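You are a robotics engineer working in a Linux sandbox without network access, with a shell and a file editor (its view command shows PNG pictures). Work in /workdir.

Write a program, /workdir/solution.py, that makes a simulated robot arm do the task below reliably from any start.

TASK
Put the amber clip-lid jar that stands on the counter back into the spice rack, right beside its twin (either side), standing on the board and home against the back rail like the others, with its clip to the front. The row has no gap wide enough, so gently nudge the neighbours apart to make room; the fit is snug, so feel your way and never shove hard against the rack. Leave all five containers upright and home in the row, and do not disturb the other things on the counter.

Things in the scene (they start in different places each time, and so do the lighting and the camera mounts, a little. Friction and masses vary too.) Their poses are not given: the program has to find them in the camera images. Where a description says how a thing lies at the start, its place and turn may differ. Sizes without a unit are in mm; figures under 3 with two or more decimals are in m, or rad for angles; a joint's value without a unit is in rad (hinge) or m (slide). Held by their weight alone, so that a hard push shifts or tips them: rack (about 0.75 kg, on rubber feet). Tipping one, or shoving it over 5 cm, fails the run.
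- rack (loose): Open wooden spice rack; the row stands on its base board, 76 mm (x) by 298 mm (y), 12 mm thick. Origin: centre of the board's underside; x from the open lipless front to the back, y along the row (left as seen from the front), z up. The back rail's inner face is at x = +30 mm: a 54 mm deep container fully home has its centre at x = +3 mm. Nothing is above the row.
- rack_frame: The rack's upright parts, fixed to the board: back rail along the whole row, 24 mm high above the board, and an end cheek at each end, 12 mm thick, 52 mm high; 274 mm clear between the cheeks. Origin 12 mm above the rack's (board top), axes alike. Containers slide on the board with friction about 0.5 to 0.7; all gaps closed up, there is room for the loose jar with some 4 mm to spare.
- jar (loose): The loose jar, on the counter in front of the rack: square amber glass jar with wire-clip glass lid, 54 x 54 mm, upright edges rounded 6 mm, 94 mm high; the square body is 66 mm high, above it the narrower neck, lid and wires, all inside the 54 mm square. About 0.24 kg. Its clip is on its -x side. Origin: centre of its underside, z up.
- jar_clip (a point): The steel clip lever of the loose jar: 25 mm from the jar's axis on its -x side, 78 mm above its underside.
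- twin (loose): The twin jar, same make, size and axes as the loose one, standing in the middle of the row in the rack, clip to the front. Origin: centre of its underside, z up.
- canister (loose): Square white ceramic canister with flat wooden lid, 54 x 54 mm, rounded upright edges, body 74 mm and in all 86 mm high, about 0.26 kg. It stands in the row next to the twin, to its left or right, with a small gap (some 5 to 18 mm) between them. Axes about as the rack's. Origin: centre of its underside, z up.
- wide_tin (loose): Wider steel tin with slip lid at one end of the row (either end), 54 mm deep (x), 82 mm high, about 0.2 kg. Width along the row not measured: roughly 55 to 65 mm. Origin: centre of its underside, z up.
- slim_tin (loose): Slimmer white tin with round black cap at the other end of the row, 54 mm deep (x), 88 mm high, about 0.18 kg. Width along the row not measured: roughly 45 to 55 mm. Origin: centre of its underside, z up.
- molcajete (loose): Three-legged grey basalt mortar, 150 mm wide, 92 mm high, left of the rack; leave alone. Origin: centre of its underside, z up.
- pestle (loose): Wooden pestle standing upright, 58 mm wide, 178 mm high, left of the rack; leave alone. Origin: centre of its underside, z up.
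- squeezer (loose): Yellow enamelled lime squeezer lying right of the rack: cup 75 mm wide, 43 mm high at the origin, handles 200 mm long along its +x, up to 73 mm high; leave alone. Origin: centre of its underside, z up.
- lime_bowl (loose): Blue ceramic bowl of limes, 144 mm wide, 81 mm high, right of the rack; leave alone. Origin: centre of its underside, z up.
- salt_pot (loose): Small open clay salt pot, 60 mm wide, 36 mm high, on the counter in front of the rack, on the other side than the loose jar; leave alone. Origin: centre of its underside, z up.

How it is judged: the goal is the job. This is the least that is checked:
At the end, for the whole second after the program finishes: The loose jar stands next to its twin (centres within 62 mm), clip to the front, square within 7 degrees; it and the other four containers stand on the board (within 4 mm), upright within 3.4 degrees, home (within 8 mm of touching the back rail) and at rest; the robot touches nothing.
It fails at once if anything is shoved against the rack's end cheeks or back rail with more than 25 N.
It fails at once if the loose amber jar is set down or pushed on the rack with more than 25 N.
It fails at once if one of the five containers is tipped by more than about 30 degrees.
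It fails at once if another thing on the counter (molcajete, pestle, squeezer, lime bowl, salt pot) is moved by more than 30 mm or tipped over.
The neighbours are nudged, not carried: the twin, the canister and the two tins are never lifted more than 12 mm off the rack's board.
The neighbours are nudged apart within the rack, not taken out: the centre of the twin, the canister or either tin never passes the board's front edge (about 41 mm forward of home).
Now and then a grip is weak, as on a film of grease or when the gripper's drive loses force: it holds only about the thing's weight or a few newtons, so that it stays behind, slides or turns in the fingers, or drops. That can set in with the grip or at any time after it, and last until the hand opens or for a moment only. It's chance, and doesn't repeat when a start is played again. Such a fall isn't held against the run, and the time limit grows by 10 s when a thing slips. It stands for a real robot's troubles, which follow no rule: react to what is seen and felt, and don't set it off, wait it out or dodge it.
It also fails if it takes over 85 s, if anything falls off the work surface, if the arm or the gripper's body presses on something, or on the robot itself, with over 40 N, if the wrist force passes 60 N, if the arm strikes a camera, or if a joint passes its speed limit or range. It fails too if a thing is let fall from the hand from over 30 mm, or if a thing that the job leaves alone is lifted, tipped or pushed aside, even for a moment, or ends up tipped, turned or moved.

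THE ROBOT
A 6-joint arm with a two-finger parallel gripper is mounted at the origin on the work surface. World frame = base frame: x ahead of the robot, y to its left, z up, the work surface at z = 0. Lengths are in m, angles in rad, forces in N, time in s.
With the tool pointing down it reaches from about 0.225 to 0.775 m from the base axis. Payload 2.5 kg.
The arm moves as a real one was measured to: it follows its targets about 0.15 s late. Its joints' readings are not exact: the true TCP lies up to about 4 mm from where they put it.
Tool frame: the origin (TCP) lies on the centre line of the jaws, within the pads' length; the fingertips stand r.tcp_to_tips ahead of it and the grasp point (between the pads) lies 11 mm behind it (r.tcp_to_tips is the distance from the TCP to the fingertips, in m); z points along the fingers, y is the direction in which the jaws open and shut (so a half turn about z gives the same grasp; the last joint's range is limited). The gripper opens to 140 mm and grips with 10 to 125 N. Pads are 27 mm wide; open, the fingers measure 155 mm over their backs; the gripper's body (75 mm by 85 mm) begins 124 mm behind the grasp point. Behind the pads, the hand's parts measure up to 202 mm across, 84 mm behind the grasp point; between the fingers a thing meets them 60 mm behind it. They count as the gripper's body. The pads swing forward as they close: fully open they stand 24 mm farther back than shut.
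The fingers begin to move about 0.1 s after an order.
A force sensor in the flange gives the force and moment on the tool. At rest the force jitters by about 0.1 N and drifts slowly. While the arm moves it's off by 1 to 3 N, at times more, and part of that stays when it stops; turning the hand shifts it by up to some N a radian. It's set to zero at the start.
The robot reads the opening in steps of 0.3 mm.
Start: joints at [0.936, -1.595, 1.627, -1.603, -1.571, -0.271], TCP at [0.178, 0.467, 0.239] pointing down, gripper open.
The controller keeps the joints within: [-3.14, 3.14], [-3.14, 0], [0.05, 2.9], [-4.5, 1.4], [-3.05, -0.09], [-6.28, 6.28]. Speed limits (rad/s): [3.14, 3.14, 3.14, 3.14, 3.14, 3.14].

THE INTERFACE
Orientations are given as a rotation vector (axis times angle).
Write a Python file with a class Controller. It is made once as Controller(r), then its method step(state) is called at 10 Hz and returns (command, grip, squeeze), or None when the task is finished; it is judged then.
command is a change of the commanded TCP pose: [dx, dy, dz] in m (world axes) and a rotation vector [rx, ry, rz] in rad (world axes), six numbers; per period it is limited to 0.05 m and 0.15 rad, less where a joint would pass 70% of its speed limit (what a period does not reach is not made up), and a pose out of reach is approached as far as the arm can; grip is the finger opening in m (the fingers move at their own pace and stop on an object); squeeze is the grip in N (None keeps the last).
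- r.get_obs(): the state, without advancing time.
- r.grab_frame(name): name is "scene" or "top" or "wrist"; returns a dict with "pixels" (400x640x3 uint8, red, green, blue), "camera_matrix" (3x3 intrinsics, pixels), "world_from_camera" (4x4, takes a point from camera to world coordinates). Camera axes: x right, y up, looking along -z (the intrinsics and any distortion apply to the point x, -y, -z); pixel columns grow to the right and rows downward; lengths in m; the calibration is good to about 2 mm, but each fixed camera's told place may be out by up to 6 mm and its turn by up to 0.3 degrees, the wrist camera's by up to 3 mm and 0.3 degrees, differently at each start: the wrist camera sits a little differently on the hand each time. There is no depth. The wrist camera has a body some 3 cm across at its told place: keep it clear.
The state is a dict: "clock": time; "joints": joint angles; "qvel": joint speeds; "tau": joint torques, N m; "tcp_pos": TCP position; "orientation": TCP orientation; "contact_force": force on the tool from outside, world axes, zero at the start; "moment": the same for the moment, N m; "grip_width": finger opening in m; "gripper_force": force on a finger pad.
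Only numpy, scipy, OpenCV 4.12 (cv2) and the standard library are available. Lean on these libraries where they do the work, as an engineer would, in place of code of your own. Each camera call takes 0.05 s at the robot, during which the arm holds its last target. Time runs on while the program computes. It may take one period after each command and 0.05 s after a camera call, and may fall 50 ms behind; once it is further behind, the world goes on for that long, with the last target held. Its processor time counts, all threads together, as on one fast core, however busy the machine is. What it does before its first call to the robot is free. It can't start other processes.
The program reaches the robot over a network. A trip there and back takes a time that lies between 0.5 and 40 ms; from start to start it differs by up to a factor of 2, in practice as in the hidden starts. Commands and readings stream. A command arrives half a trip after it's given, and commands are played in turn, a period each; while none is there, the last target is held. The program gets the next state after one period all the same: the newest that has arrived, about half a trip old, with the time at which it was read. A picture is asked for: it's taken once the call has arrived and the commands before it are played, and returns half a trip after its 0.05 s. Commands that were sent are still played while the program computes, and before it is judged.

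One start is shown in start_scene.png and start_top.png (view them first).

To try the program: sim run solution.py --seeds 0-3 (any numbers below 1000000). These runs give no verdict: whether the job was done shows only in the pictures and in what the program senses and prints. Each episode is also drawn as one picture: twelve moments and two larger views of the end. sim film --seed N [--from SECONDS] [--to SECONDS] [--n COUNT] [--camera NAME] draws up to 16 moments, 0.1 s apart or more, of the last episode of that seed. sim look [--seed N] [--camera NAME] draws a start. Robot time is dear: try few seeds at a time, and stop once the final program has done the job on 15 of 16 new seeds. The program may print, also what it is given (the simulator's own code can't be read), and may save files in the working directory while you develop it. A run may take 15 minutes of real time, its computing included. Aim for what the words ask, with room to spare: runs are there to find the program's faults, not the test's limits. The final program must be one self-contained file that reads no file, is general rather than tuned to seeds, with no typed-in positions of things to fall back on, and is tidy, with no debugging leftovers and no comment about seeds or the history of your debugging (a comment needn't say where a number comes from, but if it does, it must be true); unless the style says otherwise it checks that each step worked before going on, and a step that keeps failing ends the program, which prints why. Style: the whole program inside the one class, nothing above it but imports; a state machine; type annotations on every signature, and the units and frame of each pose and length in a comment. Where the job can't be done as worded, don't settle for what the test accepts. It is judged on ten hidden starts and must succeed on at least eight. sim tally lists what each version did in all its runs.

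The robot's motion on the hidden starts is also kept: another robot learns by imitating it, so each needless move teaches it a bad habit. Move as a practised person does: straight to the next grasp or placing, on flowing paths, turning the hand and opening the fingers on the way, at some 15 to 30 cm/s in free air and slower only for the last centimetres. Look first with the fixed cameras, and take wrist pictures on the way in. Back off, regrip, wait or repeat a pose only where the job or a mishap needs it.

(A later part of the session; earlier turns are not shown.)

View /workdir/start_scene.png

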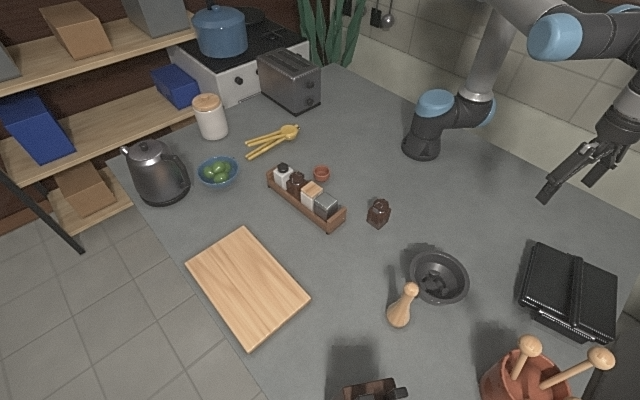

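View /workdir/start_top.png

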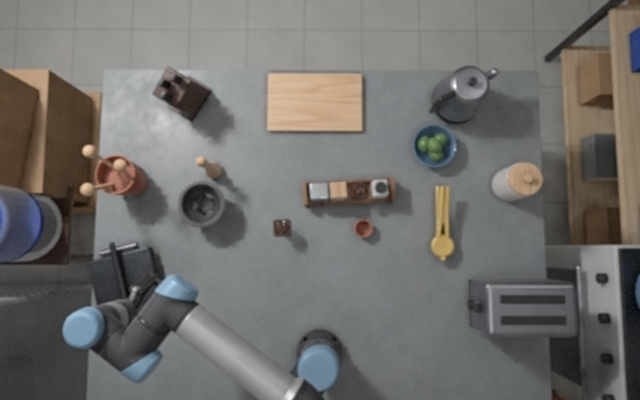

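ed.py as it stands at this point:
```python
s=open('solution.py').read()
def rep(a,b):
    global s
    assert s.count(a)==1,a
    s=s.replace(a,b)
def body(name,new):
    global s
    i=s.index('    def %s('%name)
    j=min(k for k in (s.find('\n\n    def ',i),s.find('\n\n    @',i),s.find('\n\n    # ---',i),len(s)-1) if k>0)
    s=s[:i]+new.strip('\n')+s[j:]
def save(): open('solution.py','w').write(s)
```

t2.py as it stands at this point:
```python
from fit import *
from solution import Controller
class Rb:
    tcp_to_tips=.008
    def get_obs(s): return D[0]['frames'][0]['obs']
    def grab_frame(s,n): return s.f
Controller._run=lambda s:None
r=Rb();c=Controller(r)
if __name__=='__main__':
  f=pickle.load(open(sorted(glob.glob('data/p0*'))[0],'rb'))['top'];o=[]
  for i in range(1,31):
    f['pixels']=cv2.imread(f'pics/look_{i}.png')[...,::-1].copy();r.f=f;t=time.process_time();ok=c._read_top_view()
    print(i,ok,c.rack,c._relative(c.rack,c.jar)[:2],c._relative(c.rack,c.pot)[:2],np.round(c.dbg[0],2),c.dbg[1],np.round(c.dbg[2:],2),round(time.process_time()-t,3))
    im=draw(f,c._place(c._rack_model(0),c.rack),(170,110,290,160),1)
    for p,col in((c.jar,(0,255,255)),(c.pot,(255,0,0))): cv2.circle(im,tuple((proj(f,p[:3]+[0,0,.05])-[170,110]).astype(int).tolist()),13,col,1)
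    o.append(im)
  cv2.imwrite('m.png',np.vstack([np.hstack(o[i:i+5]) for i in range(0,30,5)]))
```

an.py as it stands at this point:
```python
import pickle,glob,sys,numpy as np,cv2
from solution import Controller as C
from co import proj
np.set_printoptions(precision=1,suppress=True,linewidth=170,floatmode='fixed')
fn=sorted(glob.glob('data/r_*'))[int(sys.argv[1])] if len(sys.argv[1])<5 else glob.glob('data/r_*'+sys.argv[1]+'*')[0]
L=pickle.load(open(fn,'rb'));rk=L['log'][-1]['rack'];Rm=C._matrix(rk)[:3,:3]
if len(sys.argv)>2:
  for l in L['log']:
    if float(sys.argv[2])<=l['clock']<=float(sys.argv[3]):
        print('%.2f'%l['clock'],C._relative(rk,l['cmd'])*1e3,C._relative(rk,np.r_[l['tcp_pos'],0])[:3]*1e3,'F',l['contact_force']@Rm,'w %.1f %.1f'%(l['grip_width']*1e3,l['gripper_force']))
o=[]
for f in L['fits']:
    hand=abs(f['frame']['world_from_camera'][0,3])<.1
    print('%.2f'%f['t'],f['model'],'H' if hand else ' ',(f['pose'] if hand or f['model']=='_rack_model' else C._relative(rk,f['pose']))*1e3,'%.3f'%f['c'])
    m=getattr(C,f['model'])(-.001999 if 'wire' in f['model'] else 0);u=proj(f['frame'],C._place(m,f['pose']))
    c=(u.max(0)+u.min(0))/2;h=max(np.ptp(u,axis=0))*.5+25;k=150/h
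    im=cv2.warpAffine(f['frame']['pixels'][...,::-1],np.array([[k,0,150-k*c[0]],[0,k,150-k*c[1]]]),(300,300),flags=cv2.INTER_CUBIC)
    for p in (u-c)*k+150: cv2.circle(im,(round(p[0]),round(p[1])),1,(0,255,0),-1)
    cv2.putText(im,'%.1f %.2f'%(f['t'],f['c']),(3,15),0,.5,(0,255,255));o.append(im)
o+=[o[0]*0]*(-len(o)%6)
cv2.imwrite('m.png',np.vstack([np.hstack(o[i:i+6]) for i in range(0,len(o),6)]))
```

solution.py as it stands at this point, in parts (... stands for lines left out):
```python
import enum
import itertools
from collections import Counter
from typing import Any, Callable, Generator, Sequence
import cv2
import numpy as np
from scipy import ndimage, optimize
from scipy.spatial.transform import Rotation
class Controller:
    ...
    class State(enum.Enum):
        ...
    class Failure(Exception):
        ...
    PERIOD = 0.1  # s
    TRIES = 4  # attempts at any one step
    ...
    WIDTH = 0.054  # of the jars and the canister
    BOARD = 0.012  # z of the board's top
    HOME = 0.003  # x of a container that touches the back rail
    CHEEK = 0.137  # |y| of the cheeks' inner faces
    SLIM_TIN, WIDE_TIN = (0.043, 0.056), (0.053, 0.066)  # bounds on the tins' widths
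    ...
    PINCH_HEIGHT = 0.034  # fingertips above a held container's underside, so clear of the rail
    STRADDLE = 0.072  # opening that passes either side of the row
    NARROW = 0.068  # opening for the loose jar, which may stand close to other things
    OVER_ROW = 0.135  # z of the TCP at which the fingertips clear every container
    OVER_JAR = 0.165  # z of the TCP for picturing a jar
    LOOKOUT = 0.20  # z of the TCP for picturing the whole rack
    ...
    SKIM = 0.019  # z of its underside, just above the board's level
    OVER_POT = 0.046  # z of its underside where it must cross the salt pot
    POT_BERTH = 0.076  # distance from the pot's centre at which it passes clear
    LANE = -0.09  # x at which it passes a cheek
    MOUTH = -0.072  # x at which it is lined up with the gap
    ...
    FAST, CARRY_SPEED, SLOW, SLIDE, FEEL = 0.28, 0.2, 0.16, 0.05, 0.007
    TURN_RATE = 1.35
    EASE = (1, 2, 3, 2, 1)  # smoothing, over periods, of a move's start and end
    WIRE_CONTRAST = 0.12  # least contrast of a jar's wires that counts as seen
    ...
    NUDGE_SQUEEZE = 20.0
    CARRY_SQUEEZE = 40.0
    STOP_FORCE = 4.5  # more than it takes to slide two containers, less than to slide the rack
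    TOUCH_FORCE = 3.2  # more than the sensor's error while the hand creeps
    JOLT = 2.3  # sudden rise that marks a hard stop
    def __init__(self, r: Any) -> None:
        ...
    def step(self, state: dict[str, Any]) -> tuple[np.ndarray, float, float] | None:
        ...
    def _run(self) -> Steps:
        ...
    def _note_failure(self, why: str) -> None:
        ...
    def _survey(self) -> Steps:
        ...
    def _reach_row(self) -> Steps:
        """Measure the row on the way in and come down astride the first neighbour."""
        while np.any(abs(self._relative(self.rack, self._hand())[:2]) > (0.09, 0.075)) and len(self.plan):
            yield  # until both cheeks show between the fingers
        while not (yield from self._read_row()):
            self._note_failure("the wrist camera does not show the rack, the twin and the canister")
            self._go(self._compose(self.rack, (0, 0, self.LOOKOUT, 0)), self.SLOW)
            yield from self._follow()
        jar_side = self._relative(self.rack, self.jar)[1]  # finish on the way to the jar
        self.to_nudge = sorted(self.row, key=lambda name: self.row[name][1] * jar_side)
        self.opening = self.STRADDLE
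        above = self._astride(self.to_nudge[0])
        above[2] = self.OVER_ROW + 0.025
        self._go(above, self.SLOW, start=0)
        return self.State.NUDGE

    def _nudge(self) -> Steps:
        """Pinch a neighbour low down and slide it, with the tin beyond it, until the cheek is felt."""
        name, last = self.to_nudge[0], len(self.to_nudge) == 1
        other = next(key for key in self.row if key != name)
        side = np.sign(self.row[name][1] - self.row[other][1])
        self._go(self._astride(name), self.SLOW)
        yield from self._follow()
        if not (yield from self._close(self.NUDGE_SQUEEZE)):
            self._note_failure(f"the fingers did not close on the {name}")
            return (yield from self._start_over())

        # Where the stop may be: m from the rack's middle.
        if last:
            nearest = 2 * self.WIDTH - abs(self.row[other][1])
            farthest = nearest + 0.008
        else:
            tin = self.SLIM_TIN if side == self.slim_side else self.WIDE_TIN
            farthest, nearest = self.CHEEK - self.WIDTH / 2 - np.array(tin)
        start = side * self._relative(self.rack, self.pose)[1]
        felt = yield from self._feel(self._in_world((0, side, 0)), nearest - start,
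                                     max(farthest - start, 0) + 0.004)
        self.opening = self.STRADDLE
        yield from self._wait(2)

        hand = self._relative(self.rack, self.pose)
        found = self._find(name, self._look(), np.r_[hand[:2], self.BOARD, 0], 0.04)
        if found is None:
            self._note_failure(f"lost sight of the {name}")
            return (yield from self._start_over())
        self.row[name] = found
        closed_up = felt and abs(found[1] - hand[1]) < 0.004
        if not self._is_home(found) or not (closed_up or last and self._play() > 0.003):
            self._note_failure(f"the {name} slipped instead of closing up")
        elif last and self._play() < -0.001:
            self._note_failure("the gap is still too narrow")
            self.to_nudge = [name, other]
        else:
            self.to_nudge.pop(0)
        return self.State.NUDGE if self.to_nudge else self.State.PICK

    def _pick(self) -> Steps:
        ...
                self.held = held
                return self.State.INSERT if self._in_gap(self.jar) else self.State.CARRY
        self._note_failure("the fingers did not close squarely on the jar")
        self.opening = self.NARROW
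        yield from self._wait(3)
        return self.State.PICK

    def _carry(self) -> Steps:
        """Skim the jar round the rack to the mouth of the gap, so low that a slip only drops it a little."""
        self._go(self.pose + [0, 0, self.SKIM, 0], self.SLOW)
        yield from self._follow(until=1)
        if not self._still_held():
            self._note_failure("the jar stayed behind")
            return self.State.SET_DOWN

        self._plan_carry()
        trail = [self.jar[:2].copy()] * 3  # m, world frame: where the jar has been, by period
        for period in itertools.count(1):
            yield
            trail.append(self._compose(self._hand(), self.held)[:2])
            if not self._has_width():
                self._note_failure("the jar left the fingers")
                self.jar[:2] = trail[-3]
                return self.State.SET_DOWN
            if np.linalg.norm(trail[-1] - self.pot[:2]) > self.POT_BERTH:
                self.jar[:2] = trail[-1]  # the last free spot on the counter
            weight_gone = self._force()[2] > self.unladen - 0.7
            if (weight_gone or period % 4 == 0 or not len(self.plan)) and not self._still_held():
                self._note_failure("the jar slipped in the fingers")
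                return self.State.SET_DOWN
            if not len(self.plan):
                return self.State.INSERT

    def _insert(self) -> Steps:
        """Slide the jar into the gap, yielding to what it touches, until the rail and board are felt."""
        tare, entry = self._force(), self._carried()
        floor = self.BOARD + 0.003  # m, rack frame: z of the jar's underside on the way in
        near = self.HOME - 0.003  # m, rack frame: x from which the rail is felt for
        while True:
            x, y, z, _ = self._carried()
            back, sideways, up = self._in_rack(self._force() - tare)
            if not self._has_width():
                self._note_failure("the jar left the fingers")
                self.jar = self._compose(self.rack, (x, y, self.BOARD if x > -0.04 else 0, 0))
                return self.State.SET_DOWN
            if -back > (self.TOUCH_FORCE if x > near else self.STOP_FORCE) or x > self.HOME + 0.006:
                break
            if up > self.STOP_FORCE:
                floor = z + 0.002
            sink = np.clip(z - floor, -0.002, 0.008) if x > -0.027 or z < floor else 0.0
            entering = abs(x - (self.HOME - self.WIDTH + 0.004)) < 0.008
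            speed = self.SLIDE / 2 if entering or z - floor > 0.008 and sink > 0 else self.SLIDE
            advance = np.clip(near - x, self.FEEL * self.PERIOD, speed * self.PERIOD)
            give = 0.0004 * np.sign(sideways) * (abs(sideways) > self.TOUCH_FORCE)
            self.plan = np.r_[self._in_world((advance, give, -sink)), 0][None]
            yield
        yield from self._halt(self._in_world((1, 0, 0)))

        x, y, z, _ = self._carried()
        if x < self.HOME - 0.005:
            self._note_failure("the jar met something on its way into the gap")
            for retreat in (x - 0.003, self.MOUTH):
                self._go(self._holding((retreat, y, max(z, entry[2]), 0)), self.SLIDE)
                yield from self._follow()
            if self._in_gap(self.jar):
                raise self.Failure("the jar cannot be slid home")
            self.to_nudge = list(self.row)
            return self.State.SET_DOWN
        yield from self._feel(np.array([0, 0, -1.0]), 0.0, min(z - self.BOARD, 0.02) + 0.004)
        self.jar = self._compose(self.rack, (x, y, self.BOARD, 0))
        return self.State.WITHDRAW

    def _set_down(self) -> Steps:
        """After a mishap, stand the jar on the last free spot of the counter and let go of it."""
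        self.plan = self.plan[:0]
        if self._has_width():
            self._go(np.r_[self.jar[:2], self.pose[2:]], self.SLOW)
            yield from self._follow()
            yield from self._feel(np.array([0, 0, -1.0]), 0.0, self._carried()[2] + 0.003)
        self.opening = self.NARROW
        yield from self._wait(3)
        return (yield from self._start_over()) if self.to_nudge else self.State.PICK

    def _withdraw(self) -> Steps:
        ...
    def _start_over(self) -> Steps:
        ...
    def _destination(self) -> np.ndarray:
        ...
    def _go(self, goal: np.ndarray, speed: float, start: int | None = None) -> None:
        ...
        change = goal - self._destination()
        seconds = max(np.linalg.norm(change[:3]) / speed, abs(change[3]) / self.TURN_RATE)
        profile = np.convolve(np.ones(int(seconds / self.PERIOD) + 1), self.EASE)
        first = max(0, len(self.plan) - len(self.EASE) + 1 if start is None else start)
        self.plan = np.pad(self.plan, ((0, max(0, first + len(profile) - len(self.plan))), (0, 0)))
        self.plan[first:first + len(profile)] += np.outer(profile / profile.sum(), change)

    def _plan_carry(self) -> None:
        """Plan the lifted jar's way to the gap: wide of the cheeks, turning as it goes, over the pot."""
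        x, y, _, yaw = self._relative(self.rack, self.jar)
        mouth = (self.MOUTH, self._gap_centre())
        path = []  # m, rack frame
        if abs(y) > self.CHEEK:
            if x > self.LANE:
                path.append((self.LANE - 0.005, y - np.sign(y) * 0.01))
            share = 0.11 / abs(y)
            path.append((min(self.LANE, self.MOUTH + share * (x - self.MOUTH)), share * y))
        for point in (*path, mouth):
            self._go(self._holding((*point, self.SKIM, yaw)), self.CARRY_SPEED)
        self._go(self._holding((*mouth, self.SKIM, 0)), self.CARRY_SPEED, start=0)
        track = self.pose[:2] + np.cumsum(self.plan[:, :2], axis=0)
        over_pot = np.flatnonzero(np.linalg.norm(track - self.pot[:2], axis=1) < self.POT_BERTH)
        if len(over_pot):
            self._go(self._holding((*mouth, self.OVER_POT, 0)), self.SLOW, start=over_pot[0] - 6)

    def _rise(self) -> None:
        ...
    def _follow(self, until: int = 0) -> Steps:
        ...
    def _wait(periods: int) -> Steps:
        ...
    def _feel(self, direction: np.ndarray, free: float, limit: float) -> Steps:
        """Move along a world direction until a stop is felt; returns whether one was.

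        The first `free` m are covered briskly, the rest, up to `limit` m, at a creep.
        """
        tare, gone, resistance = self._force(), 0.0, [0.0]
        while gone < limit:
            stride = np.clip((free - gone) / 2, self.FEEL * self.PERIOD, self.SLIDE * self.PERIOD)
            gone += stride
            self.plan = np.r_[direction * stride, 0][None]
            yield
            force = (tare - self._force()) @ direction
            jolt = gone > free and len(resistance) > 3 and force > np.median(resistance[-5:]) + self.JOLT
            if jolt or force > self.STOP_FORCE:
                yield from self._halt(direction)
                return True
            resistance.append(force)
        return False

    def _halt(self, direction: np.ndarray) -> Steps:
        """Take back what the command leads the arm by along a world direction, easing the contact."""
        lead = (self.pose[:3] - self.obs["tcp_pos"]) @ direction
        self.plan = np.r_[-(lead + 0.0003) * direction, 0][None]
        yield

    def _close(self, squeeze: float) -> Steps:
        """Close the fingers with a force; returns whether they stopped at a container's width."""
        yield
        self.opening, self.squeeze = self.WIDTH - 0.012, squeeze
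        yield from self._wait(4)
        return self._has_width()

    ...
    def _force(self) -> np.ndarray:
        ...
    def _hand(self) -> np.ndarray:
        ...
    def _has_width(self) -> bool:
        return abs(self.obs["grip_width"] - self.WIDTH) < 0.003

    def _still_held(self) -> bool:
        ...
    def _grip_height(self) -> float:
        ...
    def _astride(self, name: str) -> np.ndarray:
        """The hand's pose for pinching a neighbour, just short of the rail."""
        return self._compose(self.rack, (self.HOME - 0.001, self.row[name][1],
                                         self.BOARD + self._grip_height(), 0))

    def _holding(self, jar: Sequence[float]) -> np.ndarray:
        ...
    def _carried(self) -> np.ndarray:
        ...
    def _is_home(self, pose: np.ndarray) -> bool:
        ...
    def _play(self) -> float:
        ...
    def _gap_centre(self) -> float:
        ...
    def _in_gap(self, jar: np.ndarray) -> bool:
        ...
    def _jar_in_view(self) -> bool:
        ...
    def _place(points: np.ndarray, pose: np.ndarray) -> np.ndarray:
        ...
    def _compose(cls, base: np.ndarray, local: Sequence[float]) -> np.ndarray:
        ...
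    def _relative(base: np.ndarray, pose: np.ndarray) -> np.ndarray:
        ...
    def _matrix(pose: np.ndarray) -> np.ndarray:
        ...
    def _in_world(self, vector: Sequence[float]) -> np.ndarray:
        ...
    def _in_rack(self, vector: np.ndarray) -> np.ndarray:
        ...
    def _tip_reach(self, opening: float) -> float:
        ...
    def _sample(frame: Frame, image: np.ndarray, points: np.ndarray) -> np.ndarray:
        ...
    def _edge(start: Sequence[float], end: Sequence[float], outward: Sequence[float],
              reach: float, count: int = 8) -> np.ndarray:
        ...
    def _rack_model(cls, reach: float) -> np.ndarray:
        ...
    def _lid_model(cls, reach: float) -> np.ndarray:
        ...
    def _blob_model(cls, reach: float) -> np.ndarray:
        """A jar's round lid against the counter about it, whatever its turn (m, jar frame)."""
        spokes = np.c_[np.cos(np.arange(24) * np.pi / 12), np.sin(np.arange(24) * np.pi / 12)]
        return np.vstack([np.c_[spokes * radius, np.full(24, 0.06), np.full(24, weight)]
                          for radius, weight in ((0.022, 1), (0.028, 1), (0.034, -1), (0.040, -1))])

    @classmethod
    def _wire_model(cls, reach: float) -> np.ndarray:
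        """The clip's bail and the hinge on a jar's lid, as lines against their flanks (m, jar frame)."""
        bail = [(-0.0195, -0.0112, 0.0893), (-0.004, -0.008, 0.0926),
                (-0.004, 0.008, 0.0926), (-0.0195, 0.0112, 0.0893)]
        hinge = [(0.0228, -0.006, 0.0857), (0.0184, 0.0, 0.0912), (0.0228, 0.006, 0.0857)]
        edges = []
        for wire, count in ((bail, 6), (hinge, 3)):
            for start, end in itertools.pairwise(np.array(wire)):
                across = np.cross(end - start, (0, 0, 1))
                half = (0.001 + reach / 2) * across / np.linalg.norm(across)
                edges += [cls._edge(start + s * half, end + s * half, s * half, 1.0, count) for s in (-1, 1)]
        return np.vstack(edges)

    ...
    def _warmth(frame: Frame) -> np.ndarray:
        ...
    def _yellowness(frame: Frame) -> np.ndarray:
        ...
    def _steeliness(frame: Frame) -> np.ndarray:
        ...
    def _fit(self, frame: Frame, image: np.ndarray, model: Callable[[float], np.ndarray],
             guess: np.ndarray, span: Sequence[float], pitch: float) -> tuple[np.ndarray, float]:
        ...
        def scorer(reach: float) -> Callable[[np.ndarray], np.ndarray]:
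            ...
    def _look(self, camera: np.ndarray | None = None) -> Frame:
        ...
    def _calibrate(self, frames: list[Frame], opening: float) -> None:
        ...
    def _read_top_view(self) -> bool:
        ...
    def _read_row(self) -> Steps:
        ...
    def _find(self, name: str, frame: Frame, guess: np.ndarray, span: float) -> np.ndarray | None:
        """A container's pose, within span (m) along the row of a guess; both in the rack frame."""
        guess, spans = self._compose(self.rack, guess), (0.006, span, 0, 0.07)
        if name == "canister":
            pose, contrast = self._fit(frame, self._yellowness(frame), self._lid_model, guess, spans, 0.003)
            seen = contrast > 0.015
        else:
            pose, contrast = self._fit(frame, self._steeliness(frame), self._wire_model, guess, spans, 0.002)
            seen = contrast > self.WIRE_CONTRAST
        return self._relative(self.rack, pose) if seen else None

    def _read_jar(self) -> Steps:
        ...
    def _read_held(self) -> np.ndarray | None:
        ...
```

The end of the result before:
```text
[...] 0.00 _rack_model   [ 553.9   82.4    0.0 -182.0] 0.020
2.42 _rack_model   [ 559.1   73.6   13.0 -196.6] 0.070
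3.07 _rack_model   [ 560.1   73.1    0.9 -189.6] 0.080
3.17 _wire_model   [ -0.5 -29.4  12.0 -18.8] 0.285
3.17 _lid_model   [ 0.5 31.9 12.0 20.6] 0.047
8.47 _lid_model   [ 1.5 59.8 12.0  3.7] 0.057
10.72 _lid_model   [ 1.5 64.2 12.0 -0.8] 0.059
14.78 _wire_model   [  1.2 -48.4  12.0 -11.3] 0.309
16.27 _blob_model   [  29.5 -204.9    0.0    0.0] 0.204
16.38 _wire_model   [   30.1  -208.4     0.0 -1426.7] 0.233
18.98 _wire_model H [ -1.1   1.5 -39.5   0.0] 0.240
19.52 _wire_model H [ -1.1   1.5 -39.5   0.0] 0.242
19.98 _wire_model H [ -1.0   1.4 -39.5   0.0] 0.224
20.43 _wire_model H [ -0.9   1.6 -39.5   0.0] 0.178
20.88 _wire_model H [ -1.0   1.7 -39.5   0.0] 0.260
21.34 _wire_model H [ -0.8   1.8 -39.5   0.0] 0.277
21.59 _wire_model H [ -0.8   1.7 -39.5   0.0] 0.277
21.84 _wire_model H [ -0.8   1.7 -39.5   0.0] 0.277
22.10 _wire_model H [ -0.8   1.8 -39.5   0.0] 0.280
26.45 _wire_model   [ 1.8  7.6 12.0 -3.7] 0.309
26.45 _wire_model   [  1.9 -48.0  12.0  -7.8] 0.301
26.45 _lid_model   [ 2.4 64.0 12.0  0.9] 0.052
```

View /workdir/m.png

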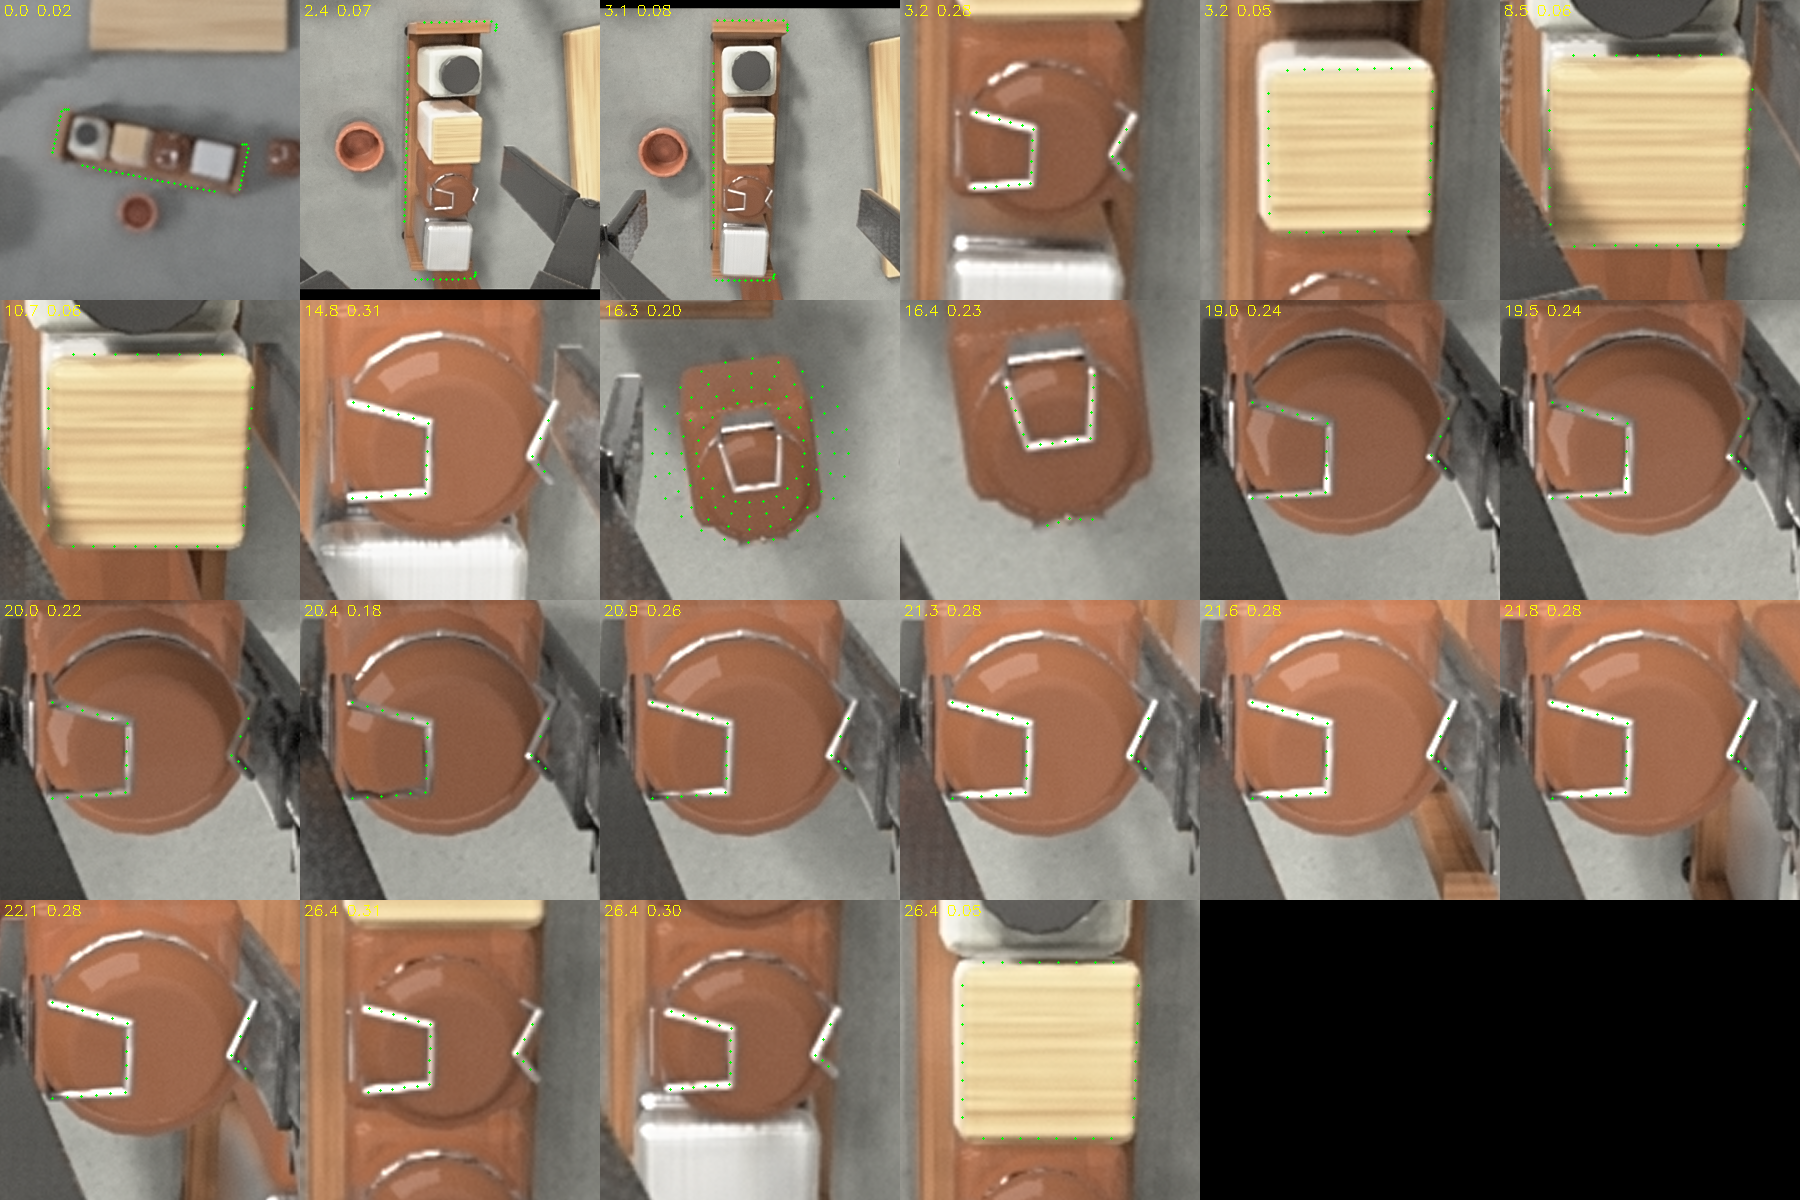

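```bash
cd /workdir; python3 - <<'E'
from ed import *
rep("(self.HOME - 0.001, self.row","(self.HOME - 0.0018, self.row")
rep('''        if not (yield from self._close(self.NUDGE_SQUEEZE)):
            self._note_failure(f"the fingers did not close on the {name}")
            return (yield from self._start_over())
''','''        tare = self._force()
        if not (yield from self._close(self.NUDGE_SQUEEZE)):
            self._note_failure(f"the fingers did not close on the {name}")
            return (yield from self._start_over())
        if self._in_rack(tare - self._force())[0] > self.TOUCH_FORCE:  # it would rub along the rail
            self._shift(self._in_world((-0.001, 0, 0)))
            yield from self._wait(3)
''')
rep("self.plan = np.r_[self._in_world((advance, give, -sink)), 0][None]","self._shift(self._in_world((advance, give, -sink)))")
rep("self.plan = np.r_[direction * stride, 0][None]","self._shift(direction * stride)")
rep("self.plan = np.r_[-(lead + 0.0003) * direction, 0][None]","self._shift(-(lead + 0.0003) * direction)")
rep('''    def _plan_carry(''','''    def _shift(self, offset: np.ndarray) -> None:
        """Replace the plan by one period's move (m, world axes)."""
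        self.plan = np.r_[offset, 0][None]

    def _plan_carry(''')
body('_carry','''
    def _carry(self) -> Steps:
        """Skim the jar round the rack to the mouth of the gap, so low that a slip only drops it a little."""
        self._go(self.pose + [0, 0, self.SKIM, 0], self.SLOW)
        while len(self.plan) > 1 and self._is_firm():
            yield
        if not (self._is_firm() and self._is_seen_held()):
            self._note_failure("the jar did not come up with the fingers")
            return self.State.SET_DOWN

        self._plan_carry()
        trail = [self.jar[:2].copy()] * 2  # m, world frame: where the jar has been, by period
        while len(self.plan):
            yield
            trail.append(self._compose(self._hand(), self.held)[:2])
            if self._is_empty():
                self._note_failure("the jar left the fingers")
                self.jar[:2] = trail[-3]
                return self.State.SET_DOWN
            if np.linalg.norm(trail[-1] - self.pot[:2]) > self.POT_BERTH:
                self.jar[:2] = trail[-1]  # the last free spot on the counter
            time_to_look = len(self.plan) % 4 == 0 or not self._feels_weight()
            if not self._is_firm() or time_to_look and not self._is_seen_held():
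                self._note_failure("the jar slipped in the fingers")
                return self.State.SET_DOWN
        return self.State.INSERT
''')
rep('''            if not self._has_width():
                self._note_failure("the jar left''','''            if self._is_empty():
                self._note_failure("the jar left''')
rep('''        if self._has_width():
            self._go(np.r_[self.jar[:2], self.pose[2:]], self.SLOW)
            yield from self._follow()
            yield from self._feel(np.array([0, 0, -1.0]), 0.0, self._carried()[2] + 0.003)
''','''        if not self._is_empty():
            self._go(np.r_[self.jar[:2], self.pose[2:]], self.SLOW)
            yield from self._follow()
            yield from self._wait(2)
            height = self._carried()[2]
            if self._feels_weight() or height > self.SKIM + 0.003:  # else it stands there already
                yield from self._feel(np.array([0, 0, -1.0]), 0.0, height + 0.003)
''')
rep("        return self._has_width()\n","        return abs(self.obs[\"grip_width\"] - self.WIDTH) < 0.003\n")
body('_has_width','''
    def _is_empty(self) -> bool:
        """Whether the fingers have closed past a container's width."""
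        return self.obs["grip_width"] < self.WIDTH - 0.004

    def _is_firm(self) -> bool:
        """Whether the pads press with most of the force asked for."""
        return self.obs["gripper_force"] > self.squeeze / 2

    def _feels_weight(self) -> bool:
        """Whether the jar's weight hangs from the hand."""
        return self._force()[2] < self.unladen - 0.7
''')
body('_still_held','''
    def _is_seen_held(self) -> bool:
        """Whether a wrist picture shows the jar where it was gripped."""
        held = self._read_held()
        return held is not None and abs(held[1] - self.held[1]) < 0.0013
''')
rep('''        for point in (*path, mouth):
            self._go(self._holding((*point, self.SKIM, yaw)), self.CARRY_SPEED)
''','''        length = np.linalg.norm(np.diff([(x, y), *path, mouth], axis=0), axis=1).sum()
        speed = length / max(length / self.CARRY_SPEED, abs(yaw) / self.TURN_RATE)  # ends with the turn
        for point in (*path, mouth):
            self._go(self._holding((*point, self.SKIM, yaw)), speed)
''')
rep('''            self._go(self._compose(self.rack, (0, 0, self.LOOKOUT, 0)), self.SLOW)
            yield from self._follow()
''','''            tries = sum(self.failures.values()) % 3  # another viewpoint, other glints
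            self._go(self._compose(self.rack, (0.01 * (1 - tries), 0, self.LOOKOUT, 0)), self.SLOW)
            yield from self._follow()
''')
save()
E
cat > t8.py <<'E'
from t2 import *
o=[]
for fn in sorted(glob.glob('data/r_*'))[4:]:
    L=pickle.load(open(fn,'rb'));out=[]
    for f in L['fits']:
        if f['model']=='_wire_model' and f['span'][3]>3:
            S=c._steeliness(f['frame'])
            out+=['jar %.2f'%f['c'],'wrong yaw %.2f'%c._fit(f['frame'],S,c._wire_model,np.r_[f['guess'][:3],f['pose'][3]+np.pi],(.008,.008,0,2.5),.002)[1]]
        if f['model']=='_wire_model' and f['span'][1]>.07:
            S=c._steeliness(f['frame']);sg=np.sign(c._relative(f['rack'],f['pose'])[1])
            out+=['twin %.2f'%f['c'],'elsewhere %.2f'%c._fit(f['frame'],S,c._wire_model,c._compose(f['rack'],(.001,-sg*.04,.012,0)),(.006,.04,0,.07),.002)[1]]
    print(out)
E
OMP_NUM_THREADS=1 python3 t8.py; python3 an.py 758474174 5 8.6 | grep F | awk 'NR%2';python3 an.py 800453542 >/dev/null
```

View /workdir/m.png

```text
['twin 0.27', 'elsewhere 0.04', 'jar 0.31', 'wrong yaw 0.09']
['twin 0.27', 'elsewhere 0.04', 'jar 0.27', 'wrong yaw 0.08']
['twin 0.24', 'elsewhere 0.06', 'jar 0.30', 'wrong yaw 0.09']
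['twin 0.25', 'elsewhere 0.07', 'jar 0.21', 'wrong yaw 0.09']
['twin 0.28', 'elsewhere 0.08', 'jar 0.23', 'wrong yaw 0.09']
['twin 0.27', 'elsewhere 0.05', 'jar 0.24', 'wrong yaw 0.09']
['twin 0.15', 'elsewhere 0.03', 'jar 0.18', 'wrong yaw 0.07']
['twin 0.25', 'elsewhere 0.05', 'jar 0.28', 'wrong yaw 0.11', 'jar 0.30', 'wrong yaw 0.09']
5.07 [ 2.0 36.9 51.5  0.0] [ 2.0 32.0 51.7] F [-1.4  0.3  2.8] w 53.5 21.5
5.27 [ 2.0 46.9 51.5  0.0] [ 2.0 35.6 51.5] F [0.6 0.2 0.3] w 53.8 4.8
5.47 [ 2.0 52.2 51.5  0.0] [ 2.0 44.7 51.6] F [-0.3 -1.5  1.8] w 53.5 20.5
5.67 [ 2.0 53.8 51.5  0.0] [ 2.0 51.1 51.6] F [-0.1 -0.7  1.8] w 53.5 20.4
5.87 [ 2.0 55.2 51.5  0.0] [ 2.0 53.4 51.6] F [-0.4 -1.2  1.3] w 53.5 20.4
6.07 [ 2.0 56.6 51.5  0.0] [ 2.0 54.9 51.6] F [ 0.0 -1.4  1.6] w 53.5 20.4
6.27 [ 2.0 58.0 51.5  0.0] [ 2.0 56.2 51.6] F [ 0.0 -1.0  1.0] w 53.5 20.4
6.47 [ 2.0 59.4 51.5  0.0] [ 2.0 57.7 51.6] F [-0.4 -0.9  0.8] w 53.5 20.4
6.67 [ 2.0 60.8 51.5  0.0] [ 2.0 59.1 51.6] F [-0.1 -0.6  1.2] w 53.5 20.4
6.87 [ 2.0 62.2 51.5  0.0] [ 2.0 60.5 51.6] F [-0.4 -0.7  1.3] w 53.5 20.4
7.07 [ 2.0 63.6 51.5  0.0] [ 2.0 61.8 51.6] F [ 0.0 -1.0  1.4] w 53.5 20.4
7.27 [ 2.0 65.0 51.5  0.0] [ 2.1 63.2 51.6] F [-0.1 -1.0  2.4] w 53.5 20.4
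7.47 [ 2.0 66.4 51.5  0.0] [ 2.0 64.6 51.6] F [-0.0 -1.5  1.3] w 53.5 20.4
7.67 [ 2.0 67.8 51.5  0.0] [ 2.1 66.0 51.6] F [-0.7 -1.7  1.5] w 53.5 20.4
7.87 [ 2.0 69.2 51.5  0.0] [ 2.0 67.4 51.6] F [-0.4 -1.1  1.1] w 53.5 20.4
8.07 [ 2.0 70.6 51.5  0.0] [ 2.1 68.8 51.6] F [-1.0 -1.0  1.6] w 53.5 20.4
8.27 [ 2.0 71.3 51.5  0.0] [ 2.0 70.2 51.6] F [-0.5 -0.8  1.1] w 53.5 20.4
8.47 [ 2.0 70.0 51.5  0.0] [ 2.0 71.2 51.6] F [ 0.1  0.3 -0.3] w 71.7 0.0
```

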